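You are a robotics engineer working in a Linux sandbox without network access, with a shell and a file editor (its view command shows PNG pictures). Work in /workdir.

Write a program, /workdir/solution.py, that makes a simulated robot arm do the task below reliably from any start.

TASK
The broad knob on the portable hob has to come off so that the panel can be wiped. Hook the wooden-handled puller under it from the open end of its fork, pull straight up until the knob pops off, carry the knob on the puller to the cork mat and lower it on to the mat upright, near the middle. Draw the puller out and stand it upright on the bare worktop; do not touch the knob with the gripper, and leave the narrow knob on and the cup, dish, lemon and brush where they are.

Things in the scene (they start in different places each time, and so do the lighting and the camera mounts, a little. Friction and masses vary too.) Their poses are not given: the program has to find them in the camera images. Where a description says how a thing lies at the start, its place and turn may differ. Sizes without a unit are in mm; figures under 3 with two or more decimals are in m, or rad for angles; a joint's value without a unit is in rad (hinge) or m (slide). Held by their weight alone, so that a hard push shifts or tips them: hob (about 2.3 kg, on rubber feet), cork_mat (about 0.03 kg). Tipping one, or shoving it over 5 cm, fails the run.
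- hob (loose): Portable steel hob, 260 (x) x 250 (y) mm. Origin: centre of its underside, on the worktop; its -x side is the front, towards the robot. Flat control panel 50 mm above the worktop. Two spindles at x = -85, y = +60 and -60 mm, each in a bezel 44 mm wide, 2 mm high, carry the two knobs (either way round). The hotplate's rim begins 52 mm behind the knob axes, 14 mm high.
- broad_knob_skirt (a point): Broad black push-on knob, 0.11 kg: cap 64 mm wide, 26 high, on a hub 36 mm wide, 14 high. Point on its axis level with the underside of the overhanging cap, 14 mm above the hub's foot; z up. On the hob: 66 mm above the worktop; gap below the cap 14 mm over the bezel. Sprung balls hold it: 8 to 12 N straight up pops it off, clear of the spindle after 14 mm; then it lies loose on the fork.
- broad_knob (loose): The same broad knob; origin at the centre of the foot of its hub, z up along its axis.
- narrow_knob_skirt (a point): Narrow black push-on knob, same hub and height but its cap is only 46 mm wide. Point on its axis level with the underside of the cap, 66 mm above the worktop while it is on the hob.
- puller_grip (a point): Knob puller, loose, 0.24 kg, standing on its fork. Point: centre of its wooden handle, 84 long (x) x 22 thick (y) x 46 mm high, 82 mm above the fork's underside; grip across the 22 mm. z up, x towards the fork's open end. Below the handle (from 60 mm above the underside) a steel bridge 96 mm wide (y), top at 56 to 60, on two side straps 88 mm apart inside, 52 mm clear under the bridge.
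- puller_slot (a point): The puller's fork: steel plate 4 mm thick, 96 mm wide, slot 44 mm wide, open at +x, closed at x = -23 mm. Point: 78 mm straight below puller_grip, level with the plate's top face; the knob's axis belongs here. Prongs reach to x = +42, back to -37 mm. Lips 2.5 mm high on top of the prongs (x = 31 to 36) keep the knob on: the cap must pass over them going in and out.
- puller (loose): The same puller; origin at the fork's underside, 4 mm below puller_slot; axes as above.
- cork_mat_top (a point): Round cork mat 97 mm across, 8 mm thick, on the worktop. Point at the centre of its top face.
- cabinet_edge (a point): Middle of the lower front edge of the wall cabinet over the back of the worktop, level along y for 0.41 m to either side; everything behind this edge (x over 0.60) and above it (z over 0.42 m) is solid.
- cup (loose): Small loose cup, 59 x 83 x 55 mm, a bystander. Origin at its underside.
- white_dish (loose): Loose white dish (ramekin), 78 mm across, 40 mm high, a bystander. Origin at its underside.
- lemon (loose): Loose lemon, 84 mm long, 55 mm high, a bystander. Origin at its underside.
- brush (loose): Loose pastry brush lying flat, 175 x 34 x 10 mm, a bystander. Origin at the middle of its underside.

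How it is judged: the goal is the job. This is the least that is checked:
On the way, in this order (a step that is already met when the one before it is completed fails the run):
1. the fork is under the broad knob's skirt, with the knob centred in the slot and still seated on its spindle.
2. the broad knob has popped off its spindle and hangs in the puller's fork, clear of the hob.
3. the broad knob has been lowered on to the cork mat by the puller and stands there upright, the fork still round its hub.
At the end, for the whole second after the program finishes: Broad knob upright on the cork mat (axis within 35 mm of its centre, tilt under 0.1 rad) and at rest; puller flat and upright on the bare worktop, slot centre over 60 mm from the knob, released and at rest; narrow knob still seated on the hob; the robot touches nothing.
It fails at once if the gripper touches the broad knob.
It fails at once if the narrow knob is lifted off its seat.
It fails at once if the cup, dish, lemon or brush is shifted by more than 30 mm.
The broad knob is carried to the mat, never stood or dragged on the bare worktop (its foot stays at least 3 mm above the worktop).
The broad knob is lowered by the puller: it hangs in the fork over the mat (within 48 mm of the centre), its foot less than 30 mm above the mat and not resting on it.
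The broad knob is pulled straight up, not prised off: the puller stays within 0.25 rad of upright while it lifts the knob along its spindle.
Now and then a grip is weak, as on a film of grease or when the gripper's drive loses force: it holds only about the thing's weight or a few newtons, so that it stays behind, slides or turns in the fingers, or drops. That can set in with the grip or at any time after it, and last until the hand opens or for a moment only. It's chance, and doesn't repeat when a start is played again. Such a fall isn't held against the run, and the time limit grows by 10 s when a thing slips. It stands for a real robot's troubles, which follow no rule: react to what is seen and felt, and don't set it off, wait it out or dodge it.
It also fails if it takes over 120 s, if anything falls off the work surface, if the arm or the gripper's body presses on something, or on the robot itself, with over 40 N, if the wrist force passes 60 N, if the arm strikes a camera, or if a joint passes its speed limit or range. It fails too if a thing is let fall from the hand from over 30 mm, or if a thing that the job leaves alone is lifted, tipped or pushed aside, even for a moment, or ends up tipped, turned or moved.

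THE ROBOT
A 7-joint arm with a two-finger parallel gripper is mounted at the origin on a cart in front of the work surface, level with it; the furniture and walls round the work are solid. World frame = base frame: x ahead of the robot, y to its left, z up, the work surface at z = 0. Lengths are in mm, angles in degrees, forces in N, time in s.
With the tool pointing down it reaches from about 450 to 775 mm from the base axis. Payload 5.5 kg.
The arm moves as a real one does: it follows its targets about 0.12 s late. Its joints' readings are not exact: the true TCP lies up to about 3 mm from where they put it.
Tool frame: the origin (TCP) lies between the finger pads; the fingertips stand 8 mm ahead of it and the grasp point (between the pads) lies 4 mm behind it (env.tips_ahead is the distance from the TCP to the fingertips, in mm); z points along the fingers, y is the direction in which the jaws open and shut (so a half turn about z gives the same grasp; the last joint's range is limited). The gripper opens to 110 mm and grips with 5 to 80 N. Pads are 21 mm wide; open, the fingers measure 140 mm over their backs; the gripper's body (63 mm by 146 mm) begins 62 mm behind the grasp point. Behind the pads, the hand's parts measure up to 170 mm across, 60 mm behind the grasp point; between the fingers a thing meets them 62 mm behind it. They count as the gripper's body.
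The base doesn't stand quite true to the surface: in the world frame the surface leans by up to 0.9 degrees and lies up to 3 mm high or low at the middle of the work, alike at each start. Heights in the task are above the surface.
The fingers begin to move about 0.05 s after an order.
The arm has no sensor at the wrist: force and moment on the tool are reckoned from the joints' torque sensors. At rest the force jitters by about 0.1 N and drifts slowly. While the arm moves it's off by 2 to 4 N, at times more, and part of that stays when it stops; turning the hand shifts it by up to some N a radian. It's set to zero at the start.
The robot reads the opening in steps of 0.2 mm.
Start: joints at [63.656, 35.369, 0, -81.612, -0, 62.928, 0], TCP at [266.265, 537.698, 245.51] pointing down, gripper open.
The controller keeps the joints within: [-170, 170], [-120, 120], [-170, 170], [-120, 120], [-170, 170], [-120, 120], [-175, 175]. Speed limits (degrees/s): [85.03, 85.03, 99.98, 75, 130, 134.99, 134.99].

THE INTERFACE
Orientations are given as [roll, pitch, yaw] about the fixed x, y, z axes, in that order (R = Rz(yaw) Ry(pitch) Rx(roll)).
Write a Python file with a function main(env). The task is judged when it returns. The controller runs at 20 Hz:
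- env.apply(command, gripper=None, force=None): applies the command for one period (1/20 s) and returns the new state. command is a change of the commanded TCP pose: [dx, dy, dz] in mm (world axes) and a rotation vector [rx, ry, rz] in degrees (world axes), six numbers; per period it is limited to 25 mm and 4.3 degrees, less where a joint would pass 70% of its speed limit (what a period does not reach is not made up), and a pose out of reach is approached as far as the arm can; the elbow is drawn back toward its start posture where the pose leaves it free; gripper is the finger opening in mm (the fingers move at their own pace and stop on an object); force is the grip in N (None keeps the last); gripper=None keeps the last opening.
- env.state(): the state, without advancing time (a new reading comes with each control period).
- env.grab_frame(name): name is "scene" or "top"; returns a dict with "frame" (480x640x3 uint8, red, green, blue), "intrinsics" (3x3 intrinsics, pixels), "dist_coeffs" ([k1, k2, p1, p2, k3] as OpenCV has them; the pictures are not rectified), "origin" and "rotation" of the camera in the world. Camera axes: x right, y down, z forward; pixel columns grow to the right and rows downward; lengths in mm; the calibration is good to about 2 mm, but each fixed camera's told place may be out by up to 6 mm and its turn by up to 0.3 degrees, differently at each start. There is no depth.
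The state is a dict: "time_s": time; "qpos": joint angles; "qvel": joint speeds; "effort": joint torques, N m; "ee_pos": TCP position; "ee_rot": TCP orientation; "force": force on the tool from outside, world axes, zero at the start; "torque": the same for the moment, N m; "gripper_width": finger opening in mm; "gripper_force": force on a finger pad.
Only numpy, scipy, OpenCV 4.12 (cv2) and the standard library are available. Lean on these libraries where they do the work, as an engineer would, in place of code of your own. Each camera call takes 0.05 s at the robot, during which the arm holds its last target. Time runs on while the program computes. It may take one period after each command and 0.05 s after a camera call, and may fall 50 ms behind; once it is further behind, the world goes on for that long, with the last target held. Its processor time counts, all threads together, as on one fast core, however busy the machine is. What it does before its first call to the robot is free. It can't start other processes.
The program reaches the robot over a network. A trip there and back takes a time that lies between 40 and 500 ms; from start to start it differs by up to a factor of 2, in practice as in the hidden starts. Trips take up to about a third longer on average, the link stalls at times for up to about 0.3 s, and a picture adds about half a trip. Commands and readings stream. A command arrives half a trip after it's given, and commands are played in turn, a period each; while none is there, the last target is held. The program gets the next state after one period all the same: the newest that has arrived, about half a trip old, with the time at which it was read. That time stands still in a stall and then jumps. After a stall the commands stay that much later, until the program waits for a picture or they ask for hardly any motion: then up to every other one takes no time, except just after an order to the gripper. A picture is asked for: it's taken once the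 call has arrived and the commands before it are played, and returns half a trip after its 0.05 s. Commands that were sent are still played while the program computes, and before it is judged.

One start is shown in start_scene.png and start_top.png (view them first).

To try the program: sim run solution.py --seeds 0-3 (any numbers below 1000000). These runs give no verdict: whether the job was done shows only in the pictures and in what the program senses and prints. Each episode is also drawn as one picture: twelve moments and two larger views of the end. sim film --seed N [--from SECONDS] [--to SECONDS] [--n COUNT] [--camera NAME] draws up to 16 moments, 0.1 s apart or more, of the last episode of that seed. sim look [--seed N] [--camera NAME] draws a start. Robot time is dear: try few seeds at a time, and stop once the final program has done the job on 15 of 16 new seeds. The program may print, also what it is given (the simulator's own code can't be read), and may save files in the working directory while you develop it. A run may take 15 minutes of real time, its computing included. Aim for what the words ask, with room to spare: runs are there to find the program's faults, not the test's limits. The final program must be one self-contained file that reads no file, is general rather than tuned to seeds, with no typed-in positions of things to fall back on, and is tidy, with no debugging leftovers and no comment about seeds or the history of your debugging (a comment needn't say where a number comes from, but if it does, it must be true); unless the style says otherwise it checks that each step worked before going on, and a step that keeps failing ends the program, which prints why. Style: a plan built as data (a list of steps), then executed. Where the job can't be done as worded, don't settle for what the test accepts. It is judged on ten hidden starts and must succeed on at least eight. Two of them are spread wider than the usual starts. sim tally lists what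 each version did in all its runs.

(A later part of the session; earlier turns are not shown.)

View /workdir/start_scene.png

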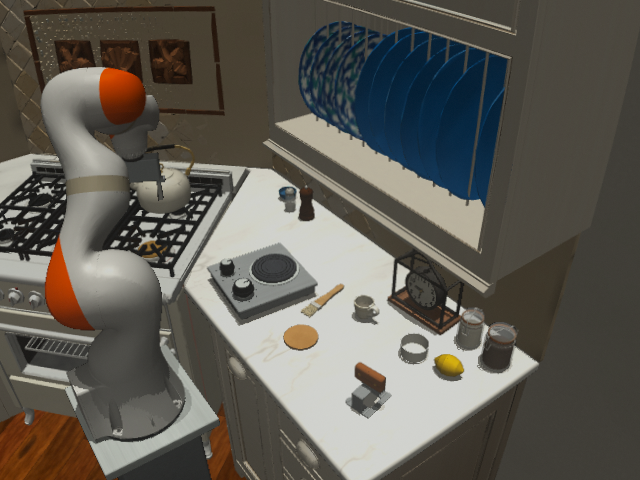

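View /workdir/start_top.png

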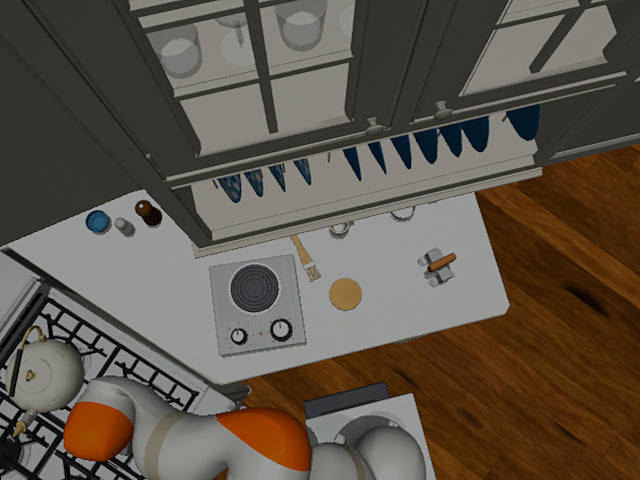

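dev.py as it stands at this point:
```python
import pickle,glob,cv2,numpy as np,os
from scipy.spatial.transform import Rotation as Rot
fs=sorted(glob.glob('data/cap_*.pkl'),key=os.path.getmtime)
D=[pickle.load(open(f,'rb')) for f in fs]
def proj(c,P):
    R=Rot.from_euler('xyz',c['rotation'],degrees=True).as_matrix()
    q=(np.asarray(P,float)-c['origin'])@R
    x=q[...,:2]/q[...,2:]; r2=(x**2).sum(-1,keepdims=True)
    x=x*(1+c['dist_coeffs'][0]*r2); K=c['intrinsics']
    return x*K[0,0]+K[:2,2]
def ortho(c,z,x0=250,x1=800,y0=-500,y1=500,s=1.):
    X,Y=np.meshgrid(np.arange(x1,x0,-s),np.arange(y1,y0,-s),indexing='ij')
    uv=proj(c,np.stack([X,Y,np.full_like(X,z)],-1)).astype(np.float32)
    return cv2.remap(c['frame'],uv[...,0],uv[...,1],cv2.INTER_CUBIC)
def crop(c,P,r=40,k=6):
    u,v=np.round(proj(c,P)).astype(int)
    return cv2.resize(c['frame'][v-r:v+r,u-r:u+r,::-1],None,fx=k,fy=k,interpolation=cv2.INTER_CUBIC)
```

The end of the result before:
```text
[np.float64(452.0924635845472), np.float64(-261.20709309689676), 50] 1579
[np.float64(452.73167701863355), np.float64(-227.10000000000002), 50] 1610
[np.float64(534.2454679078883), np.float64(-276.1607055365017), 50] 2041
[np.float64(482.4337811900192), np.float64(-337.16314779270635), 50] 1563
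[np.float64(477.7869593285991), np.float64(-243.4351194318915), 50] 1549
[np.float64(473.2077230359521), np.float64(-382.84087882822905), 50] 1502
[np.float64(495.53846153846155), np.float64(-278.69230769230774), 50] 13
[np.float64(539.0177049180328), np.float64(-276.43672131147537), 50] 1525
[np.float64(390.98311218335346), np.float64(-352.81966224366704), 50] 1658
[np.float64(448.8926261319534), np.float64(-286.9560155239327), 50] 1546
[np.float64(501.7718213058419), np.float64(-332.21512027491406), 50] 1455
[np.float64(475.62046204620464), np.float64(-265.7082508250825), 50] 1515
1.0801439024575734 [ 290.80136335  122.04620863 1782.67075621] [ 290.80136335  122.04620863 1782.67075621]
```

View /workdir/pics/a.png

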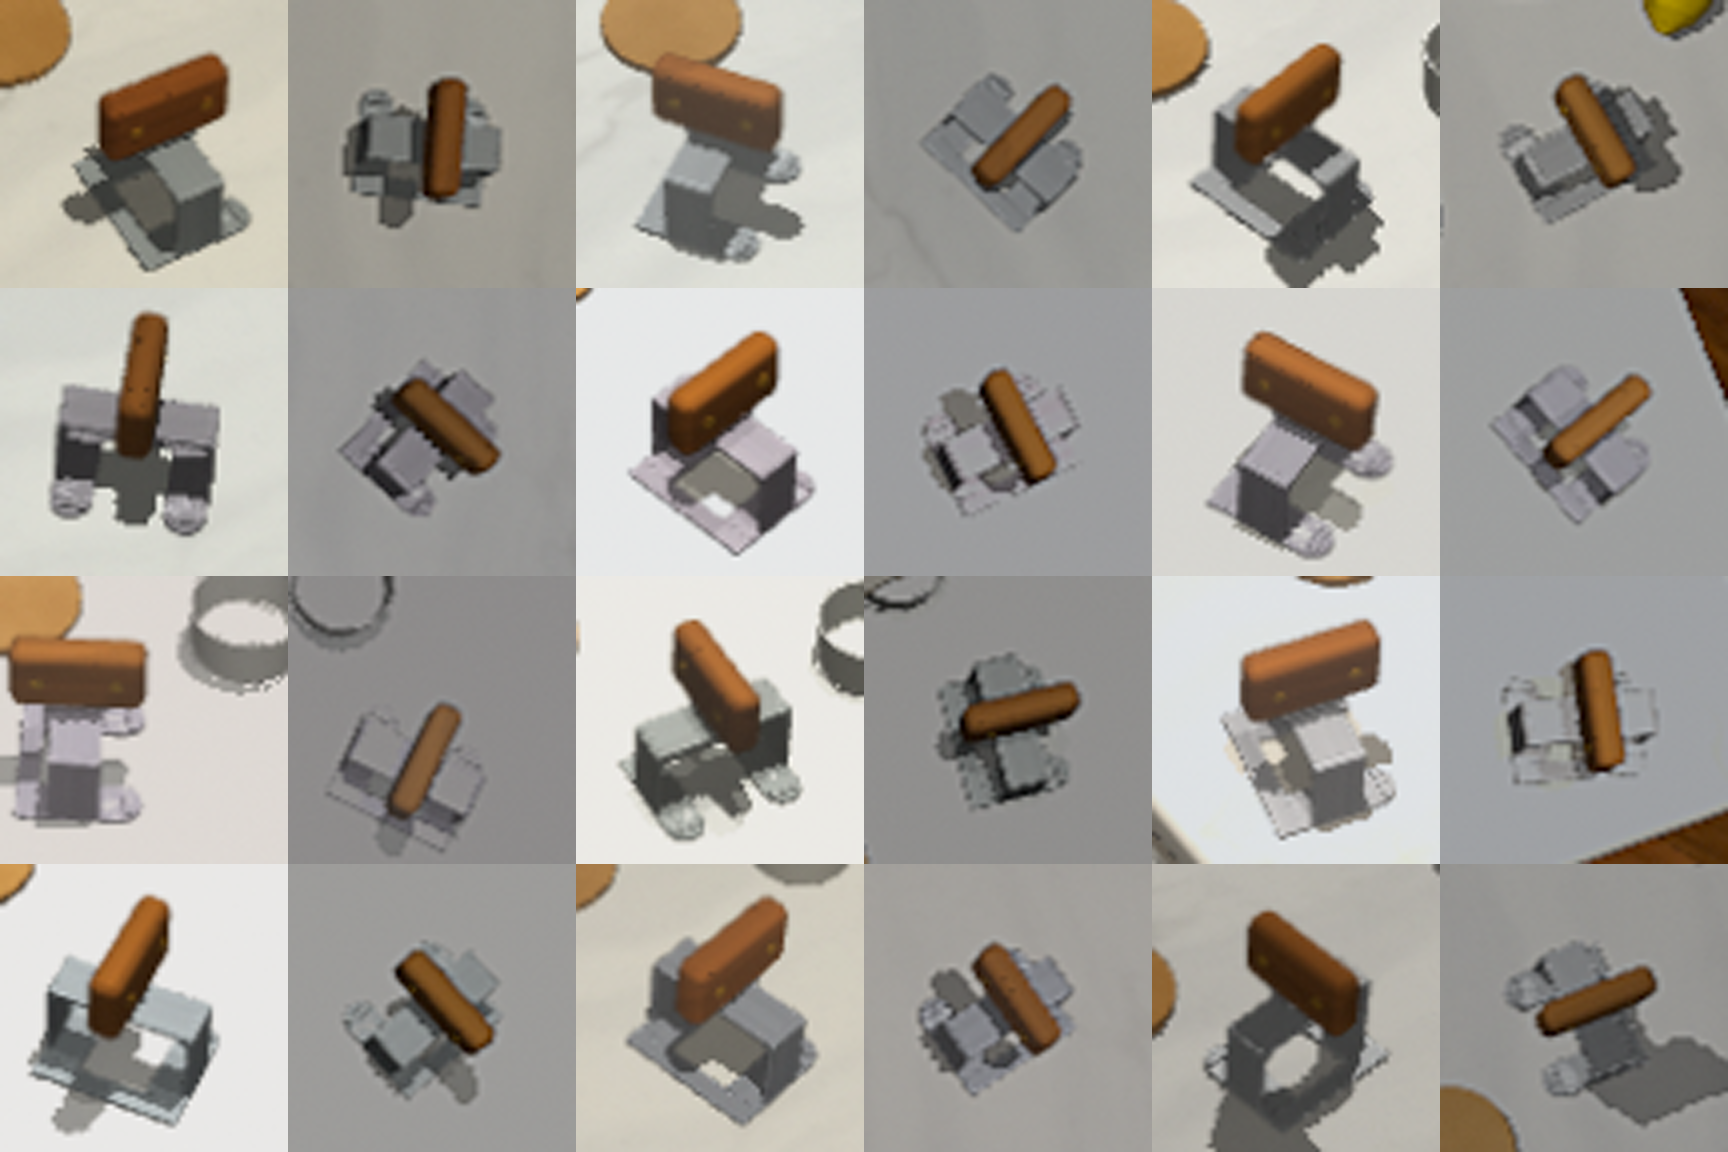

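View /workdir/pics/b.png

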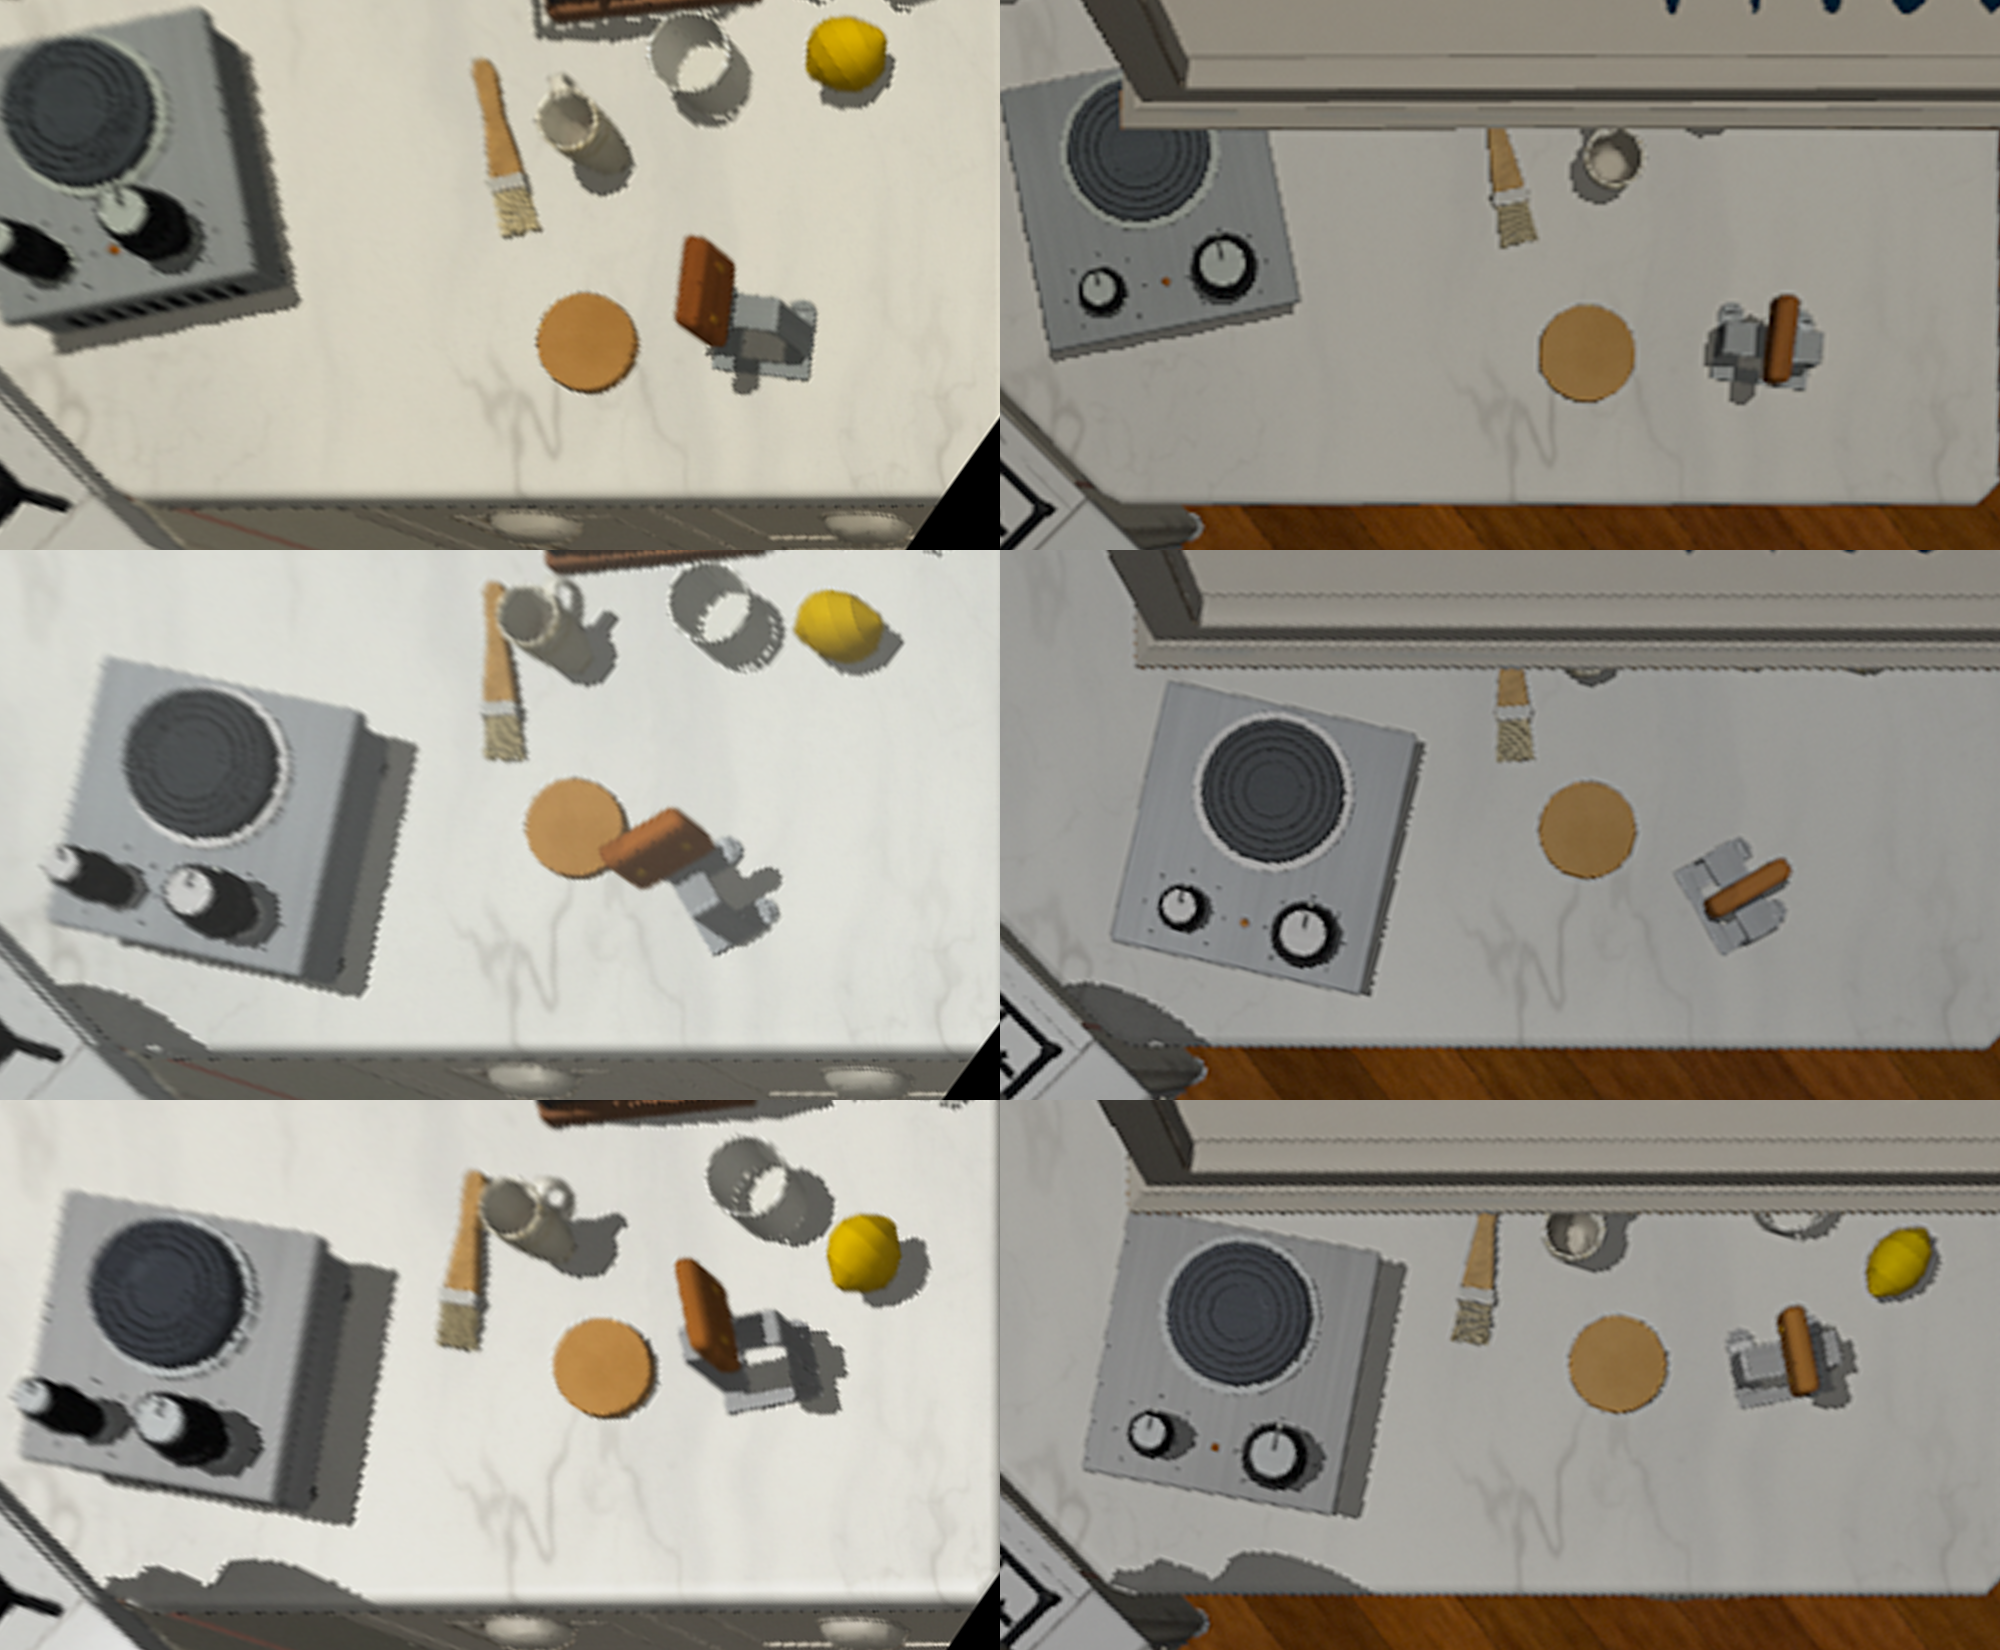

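```bash
cd /workdir; python3 - <<'E'
from dev import *
ims=[]
def ring(r0,r1):
    y,x=np.mgrid[-25:26,-25:26]*2.; r=np.hypot(x,y); k=((r>=r0)&(r<r1)).astype(np.float32); return k/k.sum()
for d in D:
    o=ortho(d['top'],90,s=2.); g=np.log(o.max(2).astype(np.float32)+10)
    out=[]
    for a,b in((22,31),(15,22)):
        s=np.minimum(cv2.filter2D(g,-1,ring(0,a-3)),cv2.filter2D(g,-1,ring(b+6,b+12)))-cv2.filter2D(g,-1,ring(a,b))
        i,j=np.unravel_index(s.argmax(),s.shape); out.append((800-2*i,500-2*j,s.max().round(2)))
    print(np.array(out).tolist(), np.hypot(*out[0][:2]).round())
    p=[(out[0][0]+out[1][0])/2,(out[0][1]+out[1][1])/2,70]
    ims.append(np.hstack([crop(d['scene'],p,36,4),crop(d['top'],p,36,4)]))
cv2.imwrite('pics/a.png',np.vstack([np.hstack(ims[i:i+3]) for i in range(0,12,3)]))
d=D[2];o=[]
for n in('scene','top'):
    im=cv2.resize(d[n]['frame'][:,:,::-1],None,fx=1.5,fy=1.5)
    for y in range(-500,401,100):
        u=(proj(d[n],[600,y,420])+.5)*1.5; cv2.circle(im,tuple(int(a) for a in u),2,(0,0,255) if y else (0,255,0),-1)
    u=(proj(d[n],[266,538,521])+.5)*1.5; cv2.circle(im,tuple(int(a) for a in u),2,(0,255,0),-1)
    o.append(im)
cv2.imwrite('pics/b.png',np.hstack(o))
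E
```

View /workdir/pics/a.png

View /workdir/pics/b.png

```text
[[522.0, 270.0, 1.5299999713897705], [498.0, 386.0, 1.399999976158142]] 588.0
[[410.0, 194.0, 1.5499999523162842], [436.0, 310.0, 1.4700000286102295]] 454.0
[[436.0, 220.0, 1.3700000047683716], [342.0, 500.0, 1.440000057220459]] 488.0
[[336.0, 500.0, 1.149999976158142], [556.0, 322.0, 1.0700000524520874]] 602.0
[[514.0, 264.0, 1.3600000143051147], [502.0, 144.0, 1.3700000047683716]] 578.0
[[490.0, 194.0, 1.4900000095367432], [512.0, 310.0, 1.4800000190734863]] 527.0
[[336.0, 500.0, 0.9800000190734863], [518.0, 252.0, 0.8899999856948853]] 602.0
[[520.0, 224.0, 1.340000033378601], [534.0, 342.0, 1.3799999952316284]] 566.0
[[446.0, 314.0, 1.340000033378601], [460.0, 194.0, 1.3799999952316284]] 545.0
[[562.0, 338.0, 1.3700000047683716], [576.0, 220.0, 1.409999966621399]] 656.0
[[450.0, 232.0, 0.8799999952316284], [336.0, 500.0, 1.0499999523162842]] 506.0
[[506.0, 310.0, 1.5700000524520874], [482.0, 192.0, 1.409999966621399]] 593.0
```

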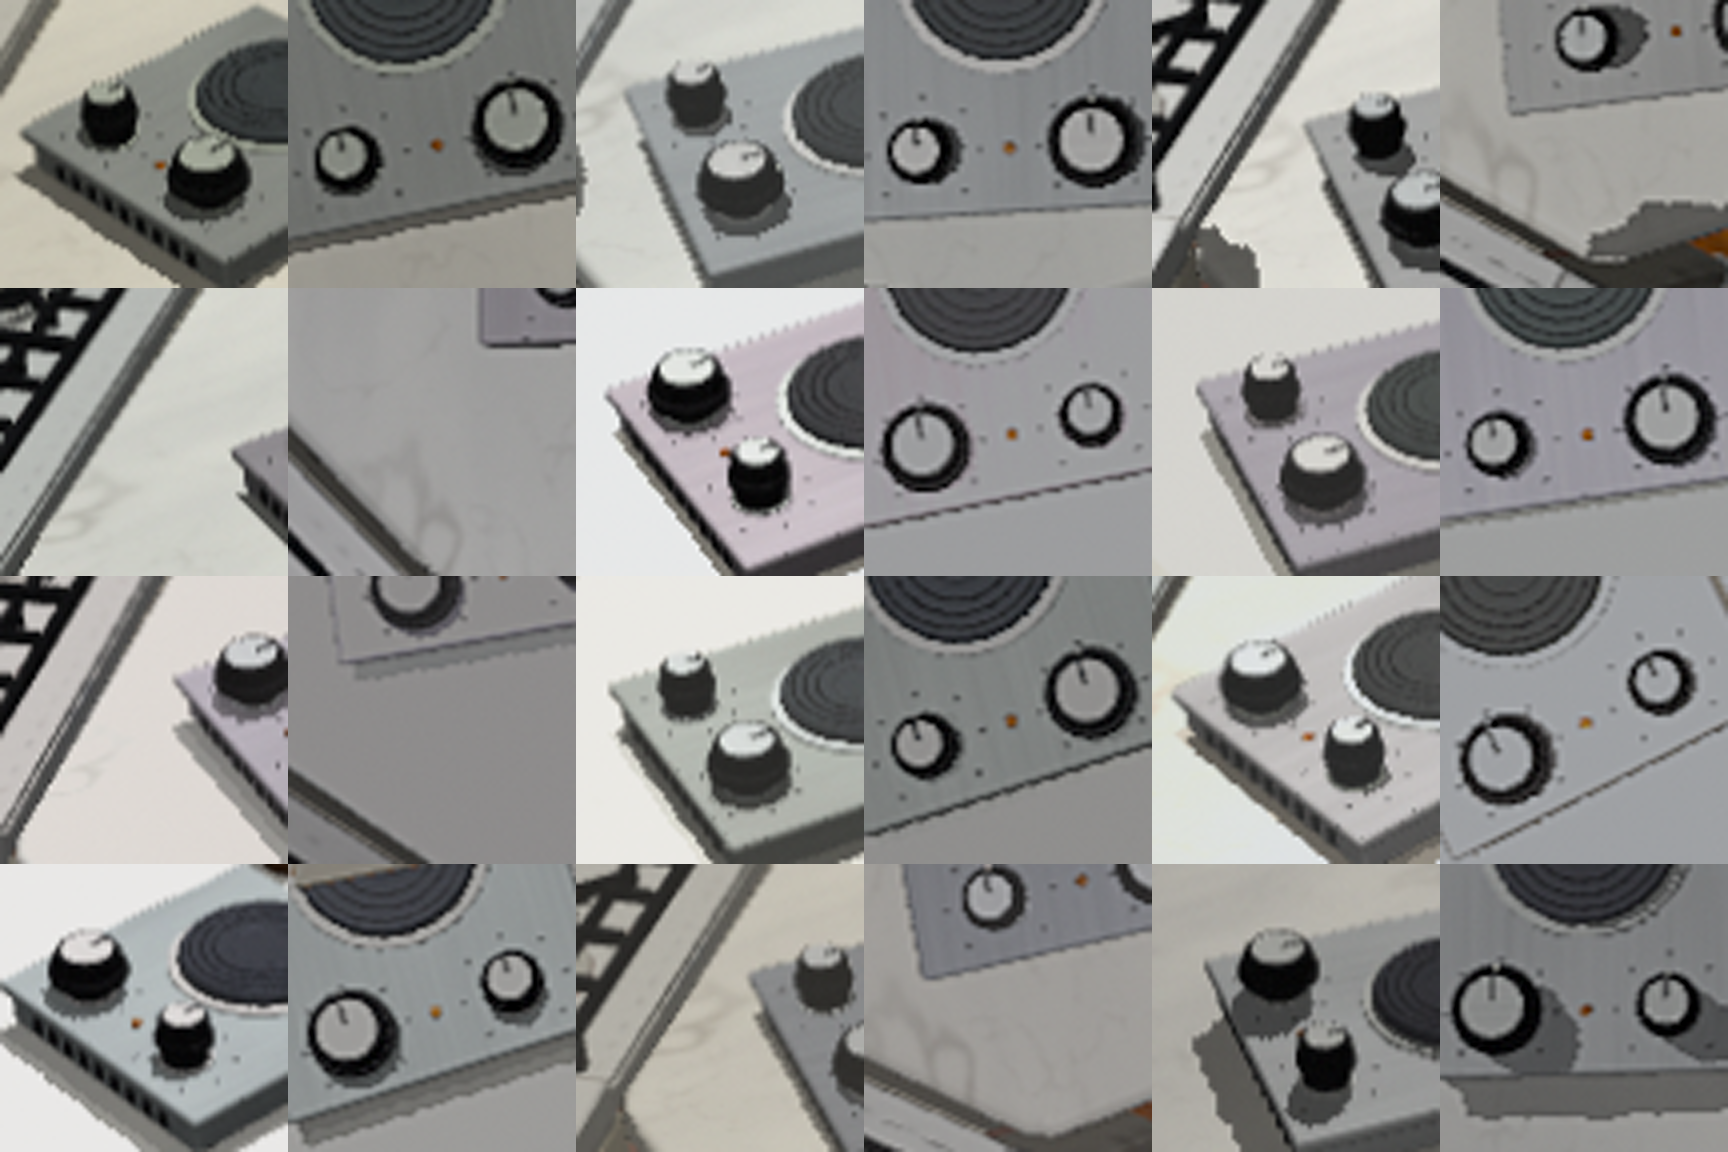

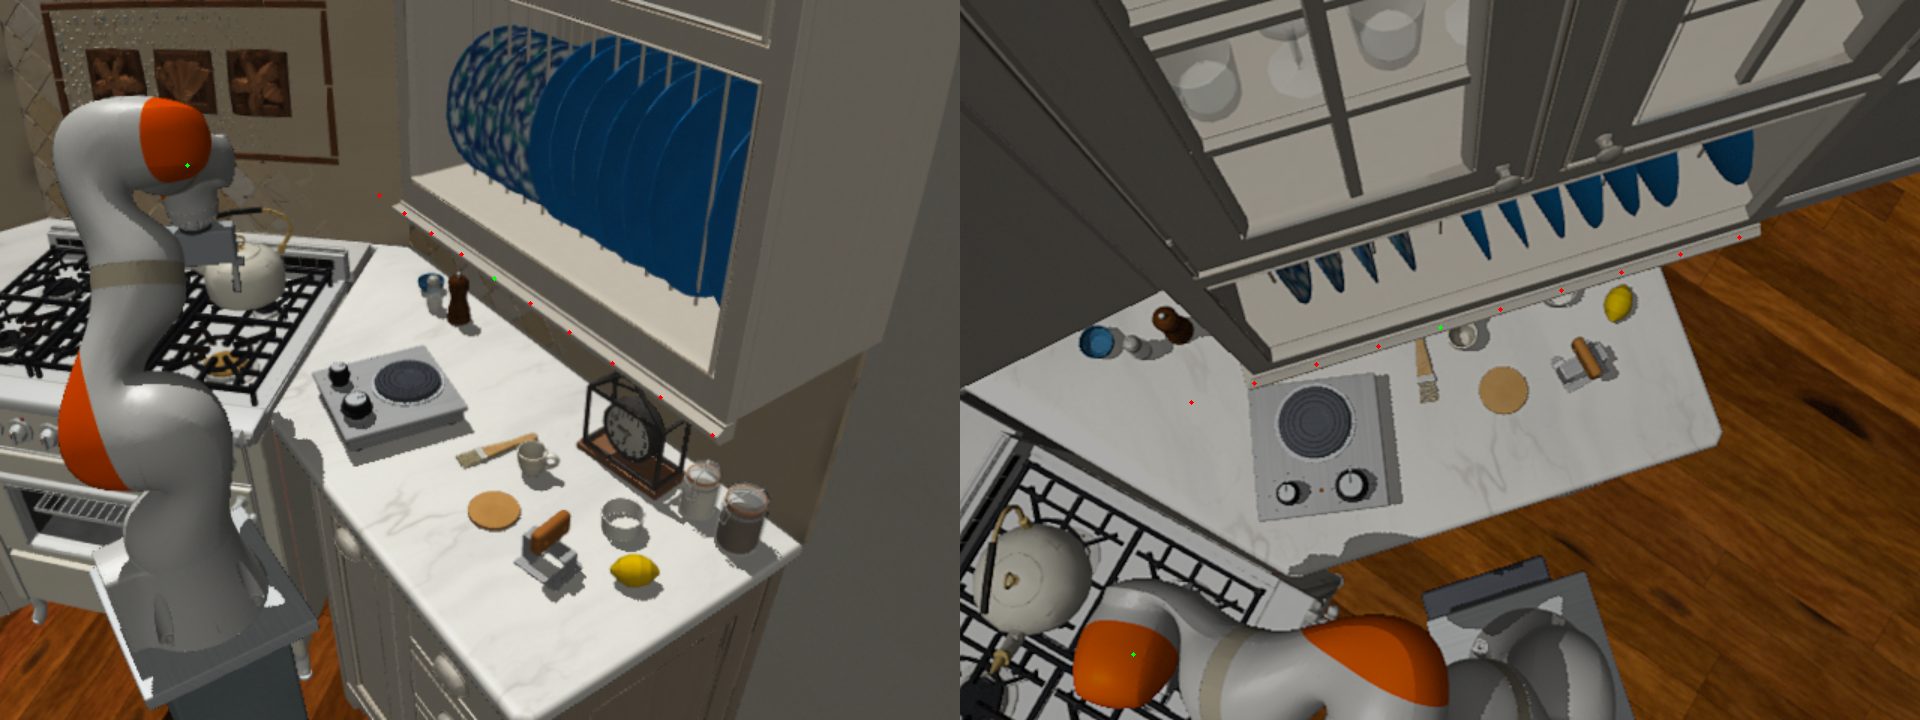

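```bash
cd /workdir; cat > p1_vision.py <<'E'
"""Pull the broad knob off the hob with the puller and set it on the cork mat.

Lengths are in mm, angles in radians, forces in N. The job is a list of steps (see `plan_job`),
run by `main`. When the puller slips, it is found again and a new list is made from what is seen.
"""
from dataclasses import dataclass, field
from itertools import product

import cv2
import numpy as np
from scipy import ndimage, optimize
from scipy.spatial.transform import Rotation

cv2.setNumThreads(1)
DEG = np.pi / 180
UP = np.array([0.0, 0.0, 1.0])

# The things. Heights are above the worktop, or above the fork's underside for the puller.
PANEL_Z, SKIRT_Z, KNOB_TOP_Z, HOTPLATE_Z = 50.0, 66.0, 92.0, 64.0
KNOB_SPACING, HUB_HEIGHT, KNOB_HEIGHT = 120.0, 14.0, 40.0
BROAD_R, NARROW_R = 32.0, 23.0
BROAD_DISC_R, NARROW_DISC_R = 22.5, 16.0      # the bright discs on top of the caps
HOTPLATE_R = 78.0
MAT_R, MAT_Z = 48.5, 8.0
HANDLE_Z, HANDLE_HALF, HANDLE_ROUNDING = 82.0, np.array([42.0, 11.0, 23.0]), 7.0
PLATE, BRIDGE_HALF_X = 4.0, 16.0
PULLER_R = 61.0                               # the fork's reach from the slot centre


class Failure(Exception):
    """The job cannot go on."""


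class Slip(Exception):
    """The puller is not where the hand should be holding it."""


def heading(angle):
    angle = np.asarray(angle, float)
    return np.stack([np.cos(angle), np.sin(angle), np.zeros_like(angle)], -1)


def wrap(angle):
    return (angle + np.pi) % (2 * np.pi) - np.pi


def unit(v):
    return v / np.maximum(np.linalg.norm(v, axis=-1, keepdims=True), 1e-9)


def attitude(yaw, pitch=0.0, roll=0.0):
    return Rotation.from_euler("xyz", [roll, pitch, yaw]).as_matrix()


# ---------------------------------------------------------------------------------- pictures

class Plan2D:
    """A grid over the part of the worktop that the arm can reach."""
    STEP = 2.0
    X, Y = np.meshgrid(np.arange(280.0, 760.0, STEP), np.arange(-560.0, 560.0, STEP), indexing="ij")

    @classmethod
    def point(cls, index, z):
        return np.array([cls.X[tuple(index)], cls.Y[tuple(index)], z])

    @classmethod
    def distance(cls, p):
        return np.hypot(cls.X - p[0], cls.Y - p[1])

    @classmethod
    def read(cls, layer, points):
        index = (np.moveaxis(points[..., :2], -1, 0).T - [cls.X[0, 0], cls.Y[0, 0]]).T / cls.STEP
        return ndimage.map_coordinates(layer, index, order=0, mode="nearest")

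    @classmethod
    def ring_mean(cls, layer, inner, outer):
        n = int(outer / cls.STEP) + 1
        r = np.hypot(*np.mgrid[-n:n + 1, -n:n + 1]) * cls.STEP
        kernel = ((r >= inner) & (r < outer)).astype(np.float32)
        return cv2.filter2D(layer, -1, kernel / kernel.sum())

    @staticmethod
    def peaks(score, count):
        index = np.argwhere(score == cv2.dilate(score, np.ones((15, 15), np.uint8)))
        return index[np.argsort(-score[tuple(index.T)])[:count]]


class View:
    """One picture with its calibration. `shift` is added to the camera's told place."""

    def __init__(self, shot, shift=0.0):
        self.K, self.dist = np.array(shot["intrinsics"]), np.array(shot["dist_coeffs"])
        self.origin = np.array(shot["origin"]) + shift
        self.R = Rotation.from_euler("xyz", shot["rotation"], degrees=True).as_matrix()
        rgb = shot["frame"].astype(np.float32)
        grey = rgb.mean(2)
        self.layers = {"grey": grey / np.percentile(grey, 95),
                       "warm": (rgb[..., 0] - rgb[..., 2]) / (3 * grey + 30)}
        self.slopes = {}

    def project(self, points):
        q = (points - self.origin) @ self.R
        x, y = q[..., 0] / q[..., 2], q[..., 1] / q[..., 2]
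        k1, k2, p1, p2, k3 = self.dist
        r2 = x * x + y * y
        radial = 1 + r2 * (k1 + r2 * (k2 + r2 * k3))
        u = x * radial + 2 * p1 * x * y + p2 * (r2 + 2 * x * x)
        v = y * radial + 2 * p2 * x * y + p1 * (r2 + 2 * y * y)
        return np.stack([u * self.K[0, 0] + self.K[0, 2], v * self.K[1, 1] + self.K[1, 2]], -1)

    def slide(self, point, z):
        """The point at height z that is seen in the same place as `point`."""
        ray = point - self.origin
        return point + ray * (z - point[2]) / ray[2]

    def from_above(self, layer, z):
        """The picture laid on to the level plane at height z."""
        uv = self.project(np.stack([Plan2D.X, Plan2D.Y, np.full_like(Plan2D.X, z)], -1))
        return cv2.remap(self.layers[layer], uv.astype(np.float32), None, cv2.INTER_LINEAR,
                         borderMode=cv2.BORDER_REPLICATE)

    def slope(self, layer, blur, uv, normals):
        """How fast a layer rises along `normals` at the pixels `uv`."""
        if (layer, blur) not in self.slopes:
            smooth = cv2.GaussianBlur(self.layers[layer], None, blur)
            self.slopes[layer, blur] = [cv2.Scharr(smooth, -1, dx, 1 - dx, scale=blur / 32)
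                                        for dx in (1, 0)]
        at = np.moveaxis(uv[..., ::-1], -1, 0)
        return sum(ndimage.map_coordinates(g, at, output=float, order=1) * normals[:, i]
                   for i, g in enumerate(self.slopes[layer, blur]))

    def normals(self, points, tangents):
        """Picture normals to the right of edges that run along `tangents`."""
        along = unit(self.project(points + tangents) - self.project(points))
        return np.stack([-along[:, 1], along[:, 0]], -1)


def climb(score, start, steps):
    """The local maximum of `score` near `start`, and its value."""
    start, steps = np.asarray(start, float), np.asarray(steps, float)
    simplex = np.vstack([np.zeros(len(start)), np.eye(len(start))])
    best = optimize.minimize(lambda x: -score(start + x * steps), simplex[0], method="Nelder-Mead",
                             options=dict(initial_simplex=simplex, xatol=0.03, fatol=1e-3))
    return start + best.x * steps, -best.fun


def fit_disc(view, layer, guess, radius, reach, contrast):
    """Centre of a level disc that is brighter in `layer` than its surround, and the match (0-1)."""
    angles = np.linspace(0, 2 * np.pi, 64, endpoint=False)
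    rim = guess + radius * heading(angles)
    inward = -view.normals(rim, heading(angles + np.pi / 2))

    def match(xy, blur=0.7):
        moved = rim + np.concatenate([xy, np.zeros_like(xy[..., :1])], -1)[..., None, :]
        return np.tanh(view.slope(layer, blur, view.project(moved), inward) / contrast).mean(-1)

    grid = np.array(list(product(np.arange(-reach, reach + 1, 2.0), repeat=2)))
    xy, quality = climb(match, grid[match(grid, 1.0).argmax()], [1.5, 1.5])
    return guess + [*xy, 0], quality


def knob_score(top, z, disc_r, cap_r):
    """How much each place looks like a bright disc in a black cap on a bright ground."""
    grey = np.log(top.from_above("grey", z) + 0.05)
    bright = np.minimum(Plan2D.ring_mean(grey, 0, disc_r - 3),
                        Plan2D.ring_mean(grey, cap_r + 5, cap_r + 11))
    return bright - Plan2D.ring_mean(grey, disc_r + 1, cap_r - 1)


def find_knobs(top):
    """Top centres of the broad and the narrow knob on the hob."""
    broad = knob_score(top, KNOB_TOP_Z, BROAD_DISC_R, BROAD_R)
    narrow = knob_score(top, KNOB_TOP_Z, NARROW_DISC_R, NARROW_R)
    pairs = [(min(broad[tuple(b)], narrow[tuple(n)]), tuple(b), tuple(n))
             for b, n in product(Plan2D.peaks(broad, 8), Plan2D.peaks(narrow, 8))
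             if abs(np.linalg.norm(b - n) * Plan2D.STEP - KNOB_SPACING) < 8]
    if not pairs or max(pairs)[0] < 0.3:
        raise Failure("the two knobs are not to be seen")
    _, b, n = max(pairs)
    return [fit_disc(top, "grey", Plan2D.point(i, KNOB_TOP_Z), r, 4, 0.25)[0]
            for i, r in ((b, BROAD_DISC_R), (n, NARROW_DISC_R))]


def find_mat(top):
    warm = np.minimum(top.from_above("warm", MAT_Z), 0.2)
    score = Plan2D.ring_mean(warm, 0, MAT_R - 3) - Plan2D.ring_mean(warm, MAT_R + 3, MAT_R + 13)
    centre, quality = fit_disc(top, "warm", Plan2D.point(Plan2D.peaks(score, 1)[0], MAT_Z),
                               MAT_R, 6, 0.04)
    if quality < 0.4:
        raise Failure("the cork mat is not to be seen")
    return centre


# ------------------------------------------------------------------------- seeing the puller

def box(low, high):
    return np.array([low, high], float)


def steel_edges():
    """Points along the edges of the fork, straps and bridge, with their tangents."""
    b = BRIDGE_HALF_X
    tip = [(29 + 13 * np.cos(a), 35 + 13 * np.sin(a), 2) for a in np.linspace(90, -90, 7) * DEG]
    half = [[(-37, 0, 2), (-37, 48, 2), *tip, (-23, 22, 2), (-23, 0, 2)],
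            [(-b, 48, 56), (b, 48, 56)]]
    half += [[(x, 0, 56), (x, 48, 56), (x, 48, PLATE)] for x in (-b, b)]
    points, tangents = [], []
    for line, side in product(half, (1, -1)):
        line = np.array(line, float) * [1, side, 1]
        for p, q in zip(line, line[1:]):
            n = max(1, round(np.linalg.norm(q - p) / 4))
            points += [p + (q - p) * (i + 0.5) / n for i in range(n)]
            tangents += [unit(q - p)] * n
    return np.array(points), np.array(tangents)


STEEL_POINTS, STEEL_TANGENTS = steel_edges()
PULLER_BOXES = [box(HANDLE_Z * UP - HANDLE_HALF, HANDLE_Z * UP + HANDLE_HALF),
                box((1 - BRIDGE_HALF_X, -47, 52), (BRIDGE_HALF_X - 1, 47, 55)),
                box((1 - BRIDGE_HALF_X, 44, 4), (BRIDGE_HALF_X - 1, 47, 55)),
                box((1 - BRIDGE_HALF_X, -47, 4), (BRIDGE_HALF_X - 1, -44, 55))]


def hidden(points, eye, solids):
    """Which points cannot be seen from `eye`. A solid is (origin, rotation, boxes)."""
    out = np.zeros(len(points), bool)
    for origin, R, boxes in solids:
        start, ray = (points - origin) @ R, (eye - points) @ R + 1e-9
        for corners in boxes:
            t = (corners[:, None] - start) / ray
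            out |= t.max(0).min(1) > np.maximum(t.min(0).max(1), 0)
    return out


def handle_outline(eye):
    """Points on the rounded handle's outline as seen from `eye`, with tangents (puller frame)."""
    corners = np.array(list(product((-1, 1), repeat=3))) * (HANDLE_HALF - HANDLE_ROUNDING)
    sight = unit(HANDLE_Z * UP - eye)
    across = unit(np.cross(sight, [1.0, 0.3, 0.1]))
    flat = corners @ np.stack([across, np.cross(sight, across)], 1)
    hull = corners[cv2.convexHull(flat.astype(np.float32), returnPoints=False).ravel()]
    sides = np.roll(hull, -1, 0) - hull
    outward = unit(np.cross(sides, sight))
    points, normals = [], []
    for p, side, out, next_out in zip(hull, sides, outward, np.roll(outward, -1, 0)):
        n = round(np.linalg.norm(np.cross(side, sight)) / 3)
        points += [p + side * (i + 0.5) / n for i in range(n)]
        normals += [out] * n
        n = round(np.arccos(np.clip(out @ next_out, -1, 1)) * HANDLE_ROUNDING / 3)
        points += [p + side] * n
        normals += [unit(out + (next_out - out) * (i + 0.5) / n) for i in range(n)]
    normals = np.array(normals)
    return np.array(points) + HANDLE_ROUNDING * normals + HANDLE_Z * UP, np.cross(sight, normals)


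class PullerEdges:
    """The puller's edges that a view shows near a pose, to be matched against the picture.

    A pose is (x, y, z, yaw, pitch, roll), with x, y, z the centre of the handle.
    """

    def __init__(self, view, pose, solids=()):
        self.view = view
        R = attitude(*pose[3:])
        origin = pose[:3] - HANDLE_Z * R[:, 2]
        parts = [(*handle_outline((view.origin - origin) @ R), []),
                 (STEEL_POINTS, STEEL_TANGENTS, [(origin, R, PULLER_BOXES)])]
        points, normals = [], []
        for local, tangents, own in parts:
            world = origin + local @ R.T
            seen = ~hidden(world, view.origin, [*own, *solids])
            points.append(local[seen] - HANDLE_Z * UP)
            normals.append(view.normals(world[seen], tangents[seen] @ R.T))
        self.points, self.normals = points, normals

    def pixels(self, part, pose, shifts=np.zeros(3)):
        return self.view.project(self.points[part] @ attitude(*pose[3:]).T + pose[:3] + shifts)

    def wood(self, pose, blur=0.7, shifts=np.zeros(3)):
        slope = self.view.slope("warm", blur, self.pixels(0, pose, shifts), self.normals[0])
        return np.tanh(slope / 0.1).sum(-1)

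    def steel(self, pose, blur=0.7):
        slope = self.view.slope("grey", blur, self.pixels(1, pose), self.normals[1])
        return np.tanh(np.abs(slope) / 0.06).sum(-1)
E
cat > t1.py <<'E'
from dev import *
from p1_vision import *
import time
for d in D:
    t=time.time()
    top,sc=View(d['top']),View(d['scene'])
    b,n=find_knobs(top); m=find_mat(top)
    bs,q=fit_disc(sc,'grey',b,BROAD_DISC_R,24,.25); ns,q2=fit_disc(sc,'grey',n,NARROW_DISC_R,24,.25); ms,q3=fit_disc(sc,'warm',m,MAT_R,24,.04)
    rr=np.arange(19,27,.5); r1=rr[np.argmax([fit_disc(top,'grey',b,r,2,.25)[1] for r in rr])]; r1s=rr[np.argmax([fit_disc(sc,'grey',bs,r,2,.25)[1] for r in rr])]
    rr=np.arange(12,20,.5); r2=rr[np.argmax([fit_disc(top,'grey',n,r,2,.25)[1] for r in rr])]
    print(b[:2].round(1),n[:2].round(1),np.linalg.norm(b-n).round(1),m[:2].round(),(bs-b)[:2].round(1),(ns-n)[:2].round(1),(ms-m)[:2].round(1),np.round([q,q2,q3],2),r1,r1s,r2,round(time.time()-t,2))
E
python3 t1.py
```

```text
[523.5 269.4] [499.7 386.2] 119.2 [446. -85.] [ 8.9 -4.5] [ 7.3 -5.8] [ 7.2 -8.2] [0.33 0.18 0.92] 21.0 19.5 15.0 0.71
[410.5 194.2] [435.9 310.9] 119.4 [519. -86.] [-0.8  7.2] [0.8 8.9] [-1.7  3.7] [0.32 0.19 0.73] 21.0 19.5 15.0 0.48
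[437.1 221.5] [458.1 338.9] 119.3 [ 535. -116.] [-7.3  7.8] [-7.1  8. ] [-7.4  6. ] [0.36 0.16 0.91] 21.0 20.0 15.0 0.41
[562.4 203.3] [557.5 322.8] 119.6 [ 477. -105.] [-2.9  0.5] [-1.6  0.4] [-1.3  3.7] [0.3  0.15 0.92] 21.0 19.5 14.5 0.39
[515.7 263.6] [503.6 144.4] 119.8 [493.  -7.] [-2.6 -4.1] [-0.5 -1. ] [-0.6 -2.7] [0.27 0.34 0.94] 21.0 19.0 14.5 0.37
[489.9 194.5] [511.8 310.9] 118.4 [539. -92.] [-0.7 -0.3] [-1.4 -0.1] [ 1.2 -0.8] [0.35 0.22 0.88] 21.0 19.5 14.5 0.35
[524.7 371.6] [518.2 251.5] 120.3 [ 511. -119.] [0.6 8. ] [ 2.6 10. ] [0.5 8.8] [0.23 0.3  0.75] 20.5 19.0 14.5 0.33
[521.9 225.1] [535.2 343.5] 119.1 [506. -97.] [-5.3 -2.2] [-3.  -1.8] [-7.9 -1.7] [0.29 0.16 0.89] 21.0 19.0 15.0 0.34
[446.4 314. ] [460.9 194.6] 120.3 [ 518. -213.] [ 5.7 -3.4] [8.2 0. ] [9.  0.5] [0.27 0.3  0.9 ] 21.0 19.0 14.5 0.34
[563.6 339. ] [577.2 219.9] 119.9 [463. -87.] [-6.6  9.5] [-4.1 11.3] [-7.2  6.8] [0.27 0.34 0.92] 21.0 19.0 14.5 0.35
[451.5 231.7] [469.7 349.2] 118.9 [ 503. -138.] [7.6 6.2] [8.5 8. ] [7.2 2.7] [0.3  0.18 0.85] 21.0 20.0 14.5 0.44
[507.3 309.9] [482.2 193. ] 119.6 [ 403. -151.] [-1.3 -7. ] [ 0.9 -3.4] [-0.5 -3.2] [0.2  0.26 0.92] 21.0 19.0 14.5 0.46
```

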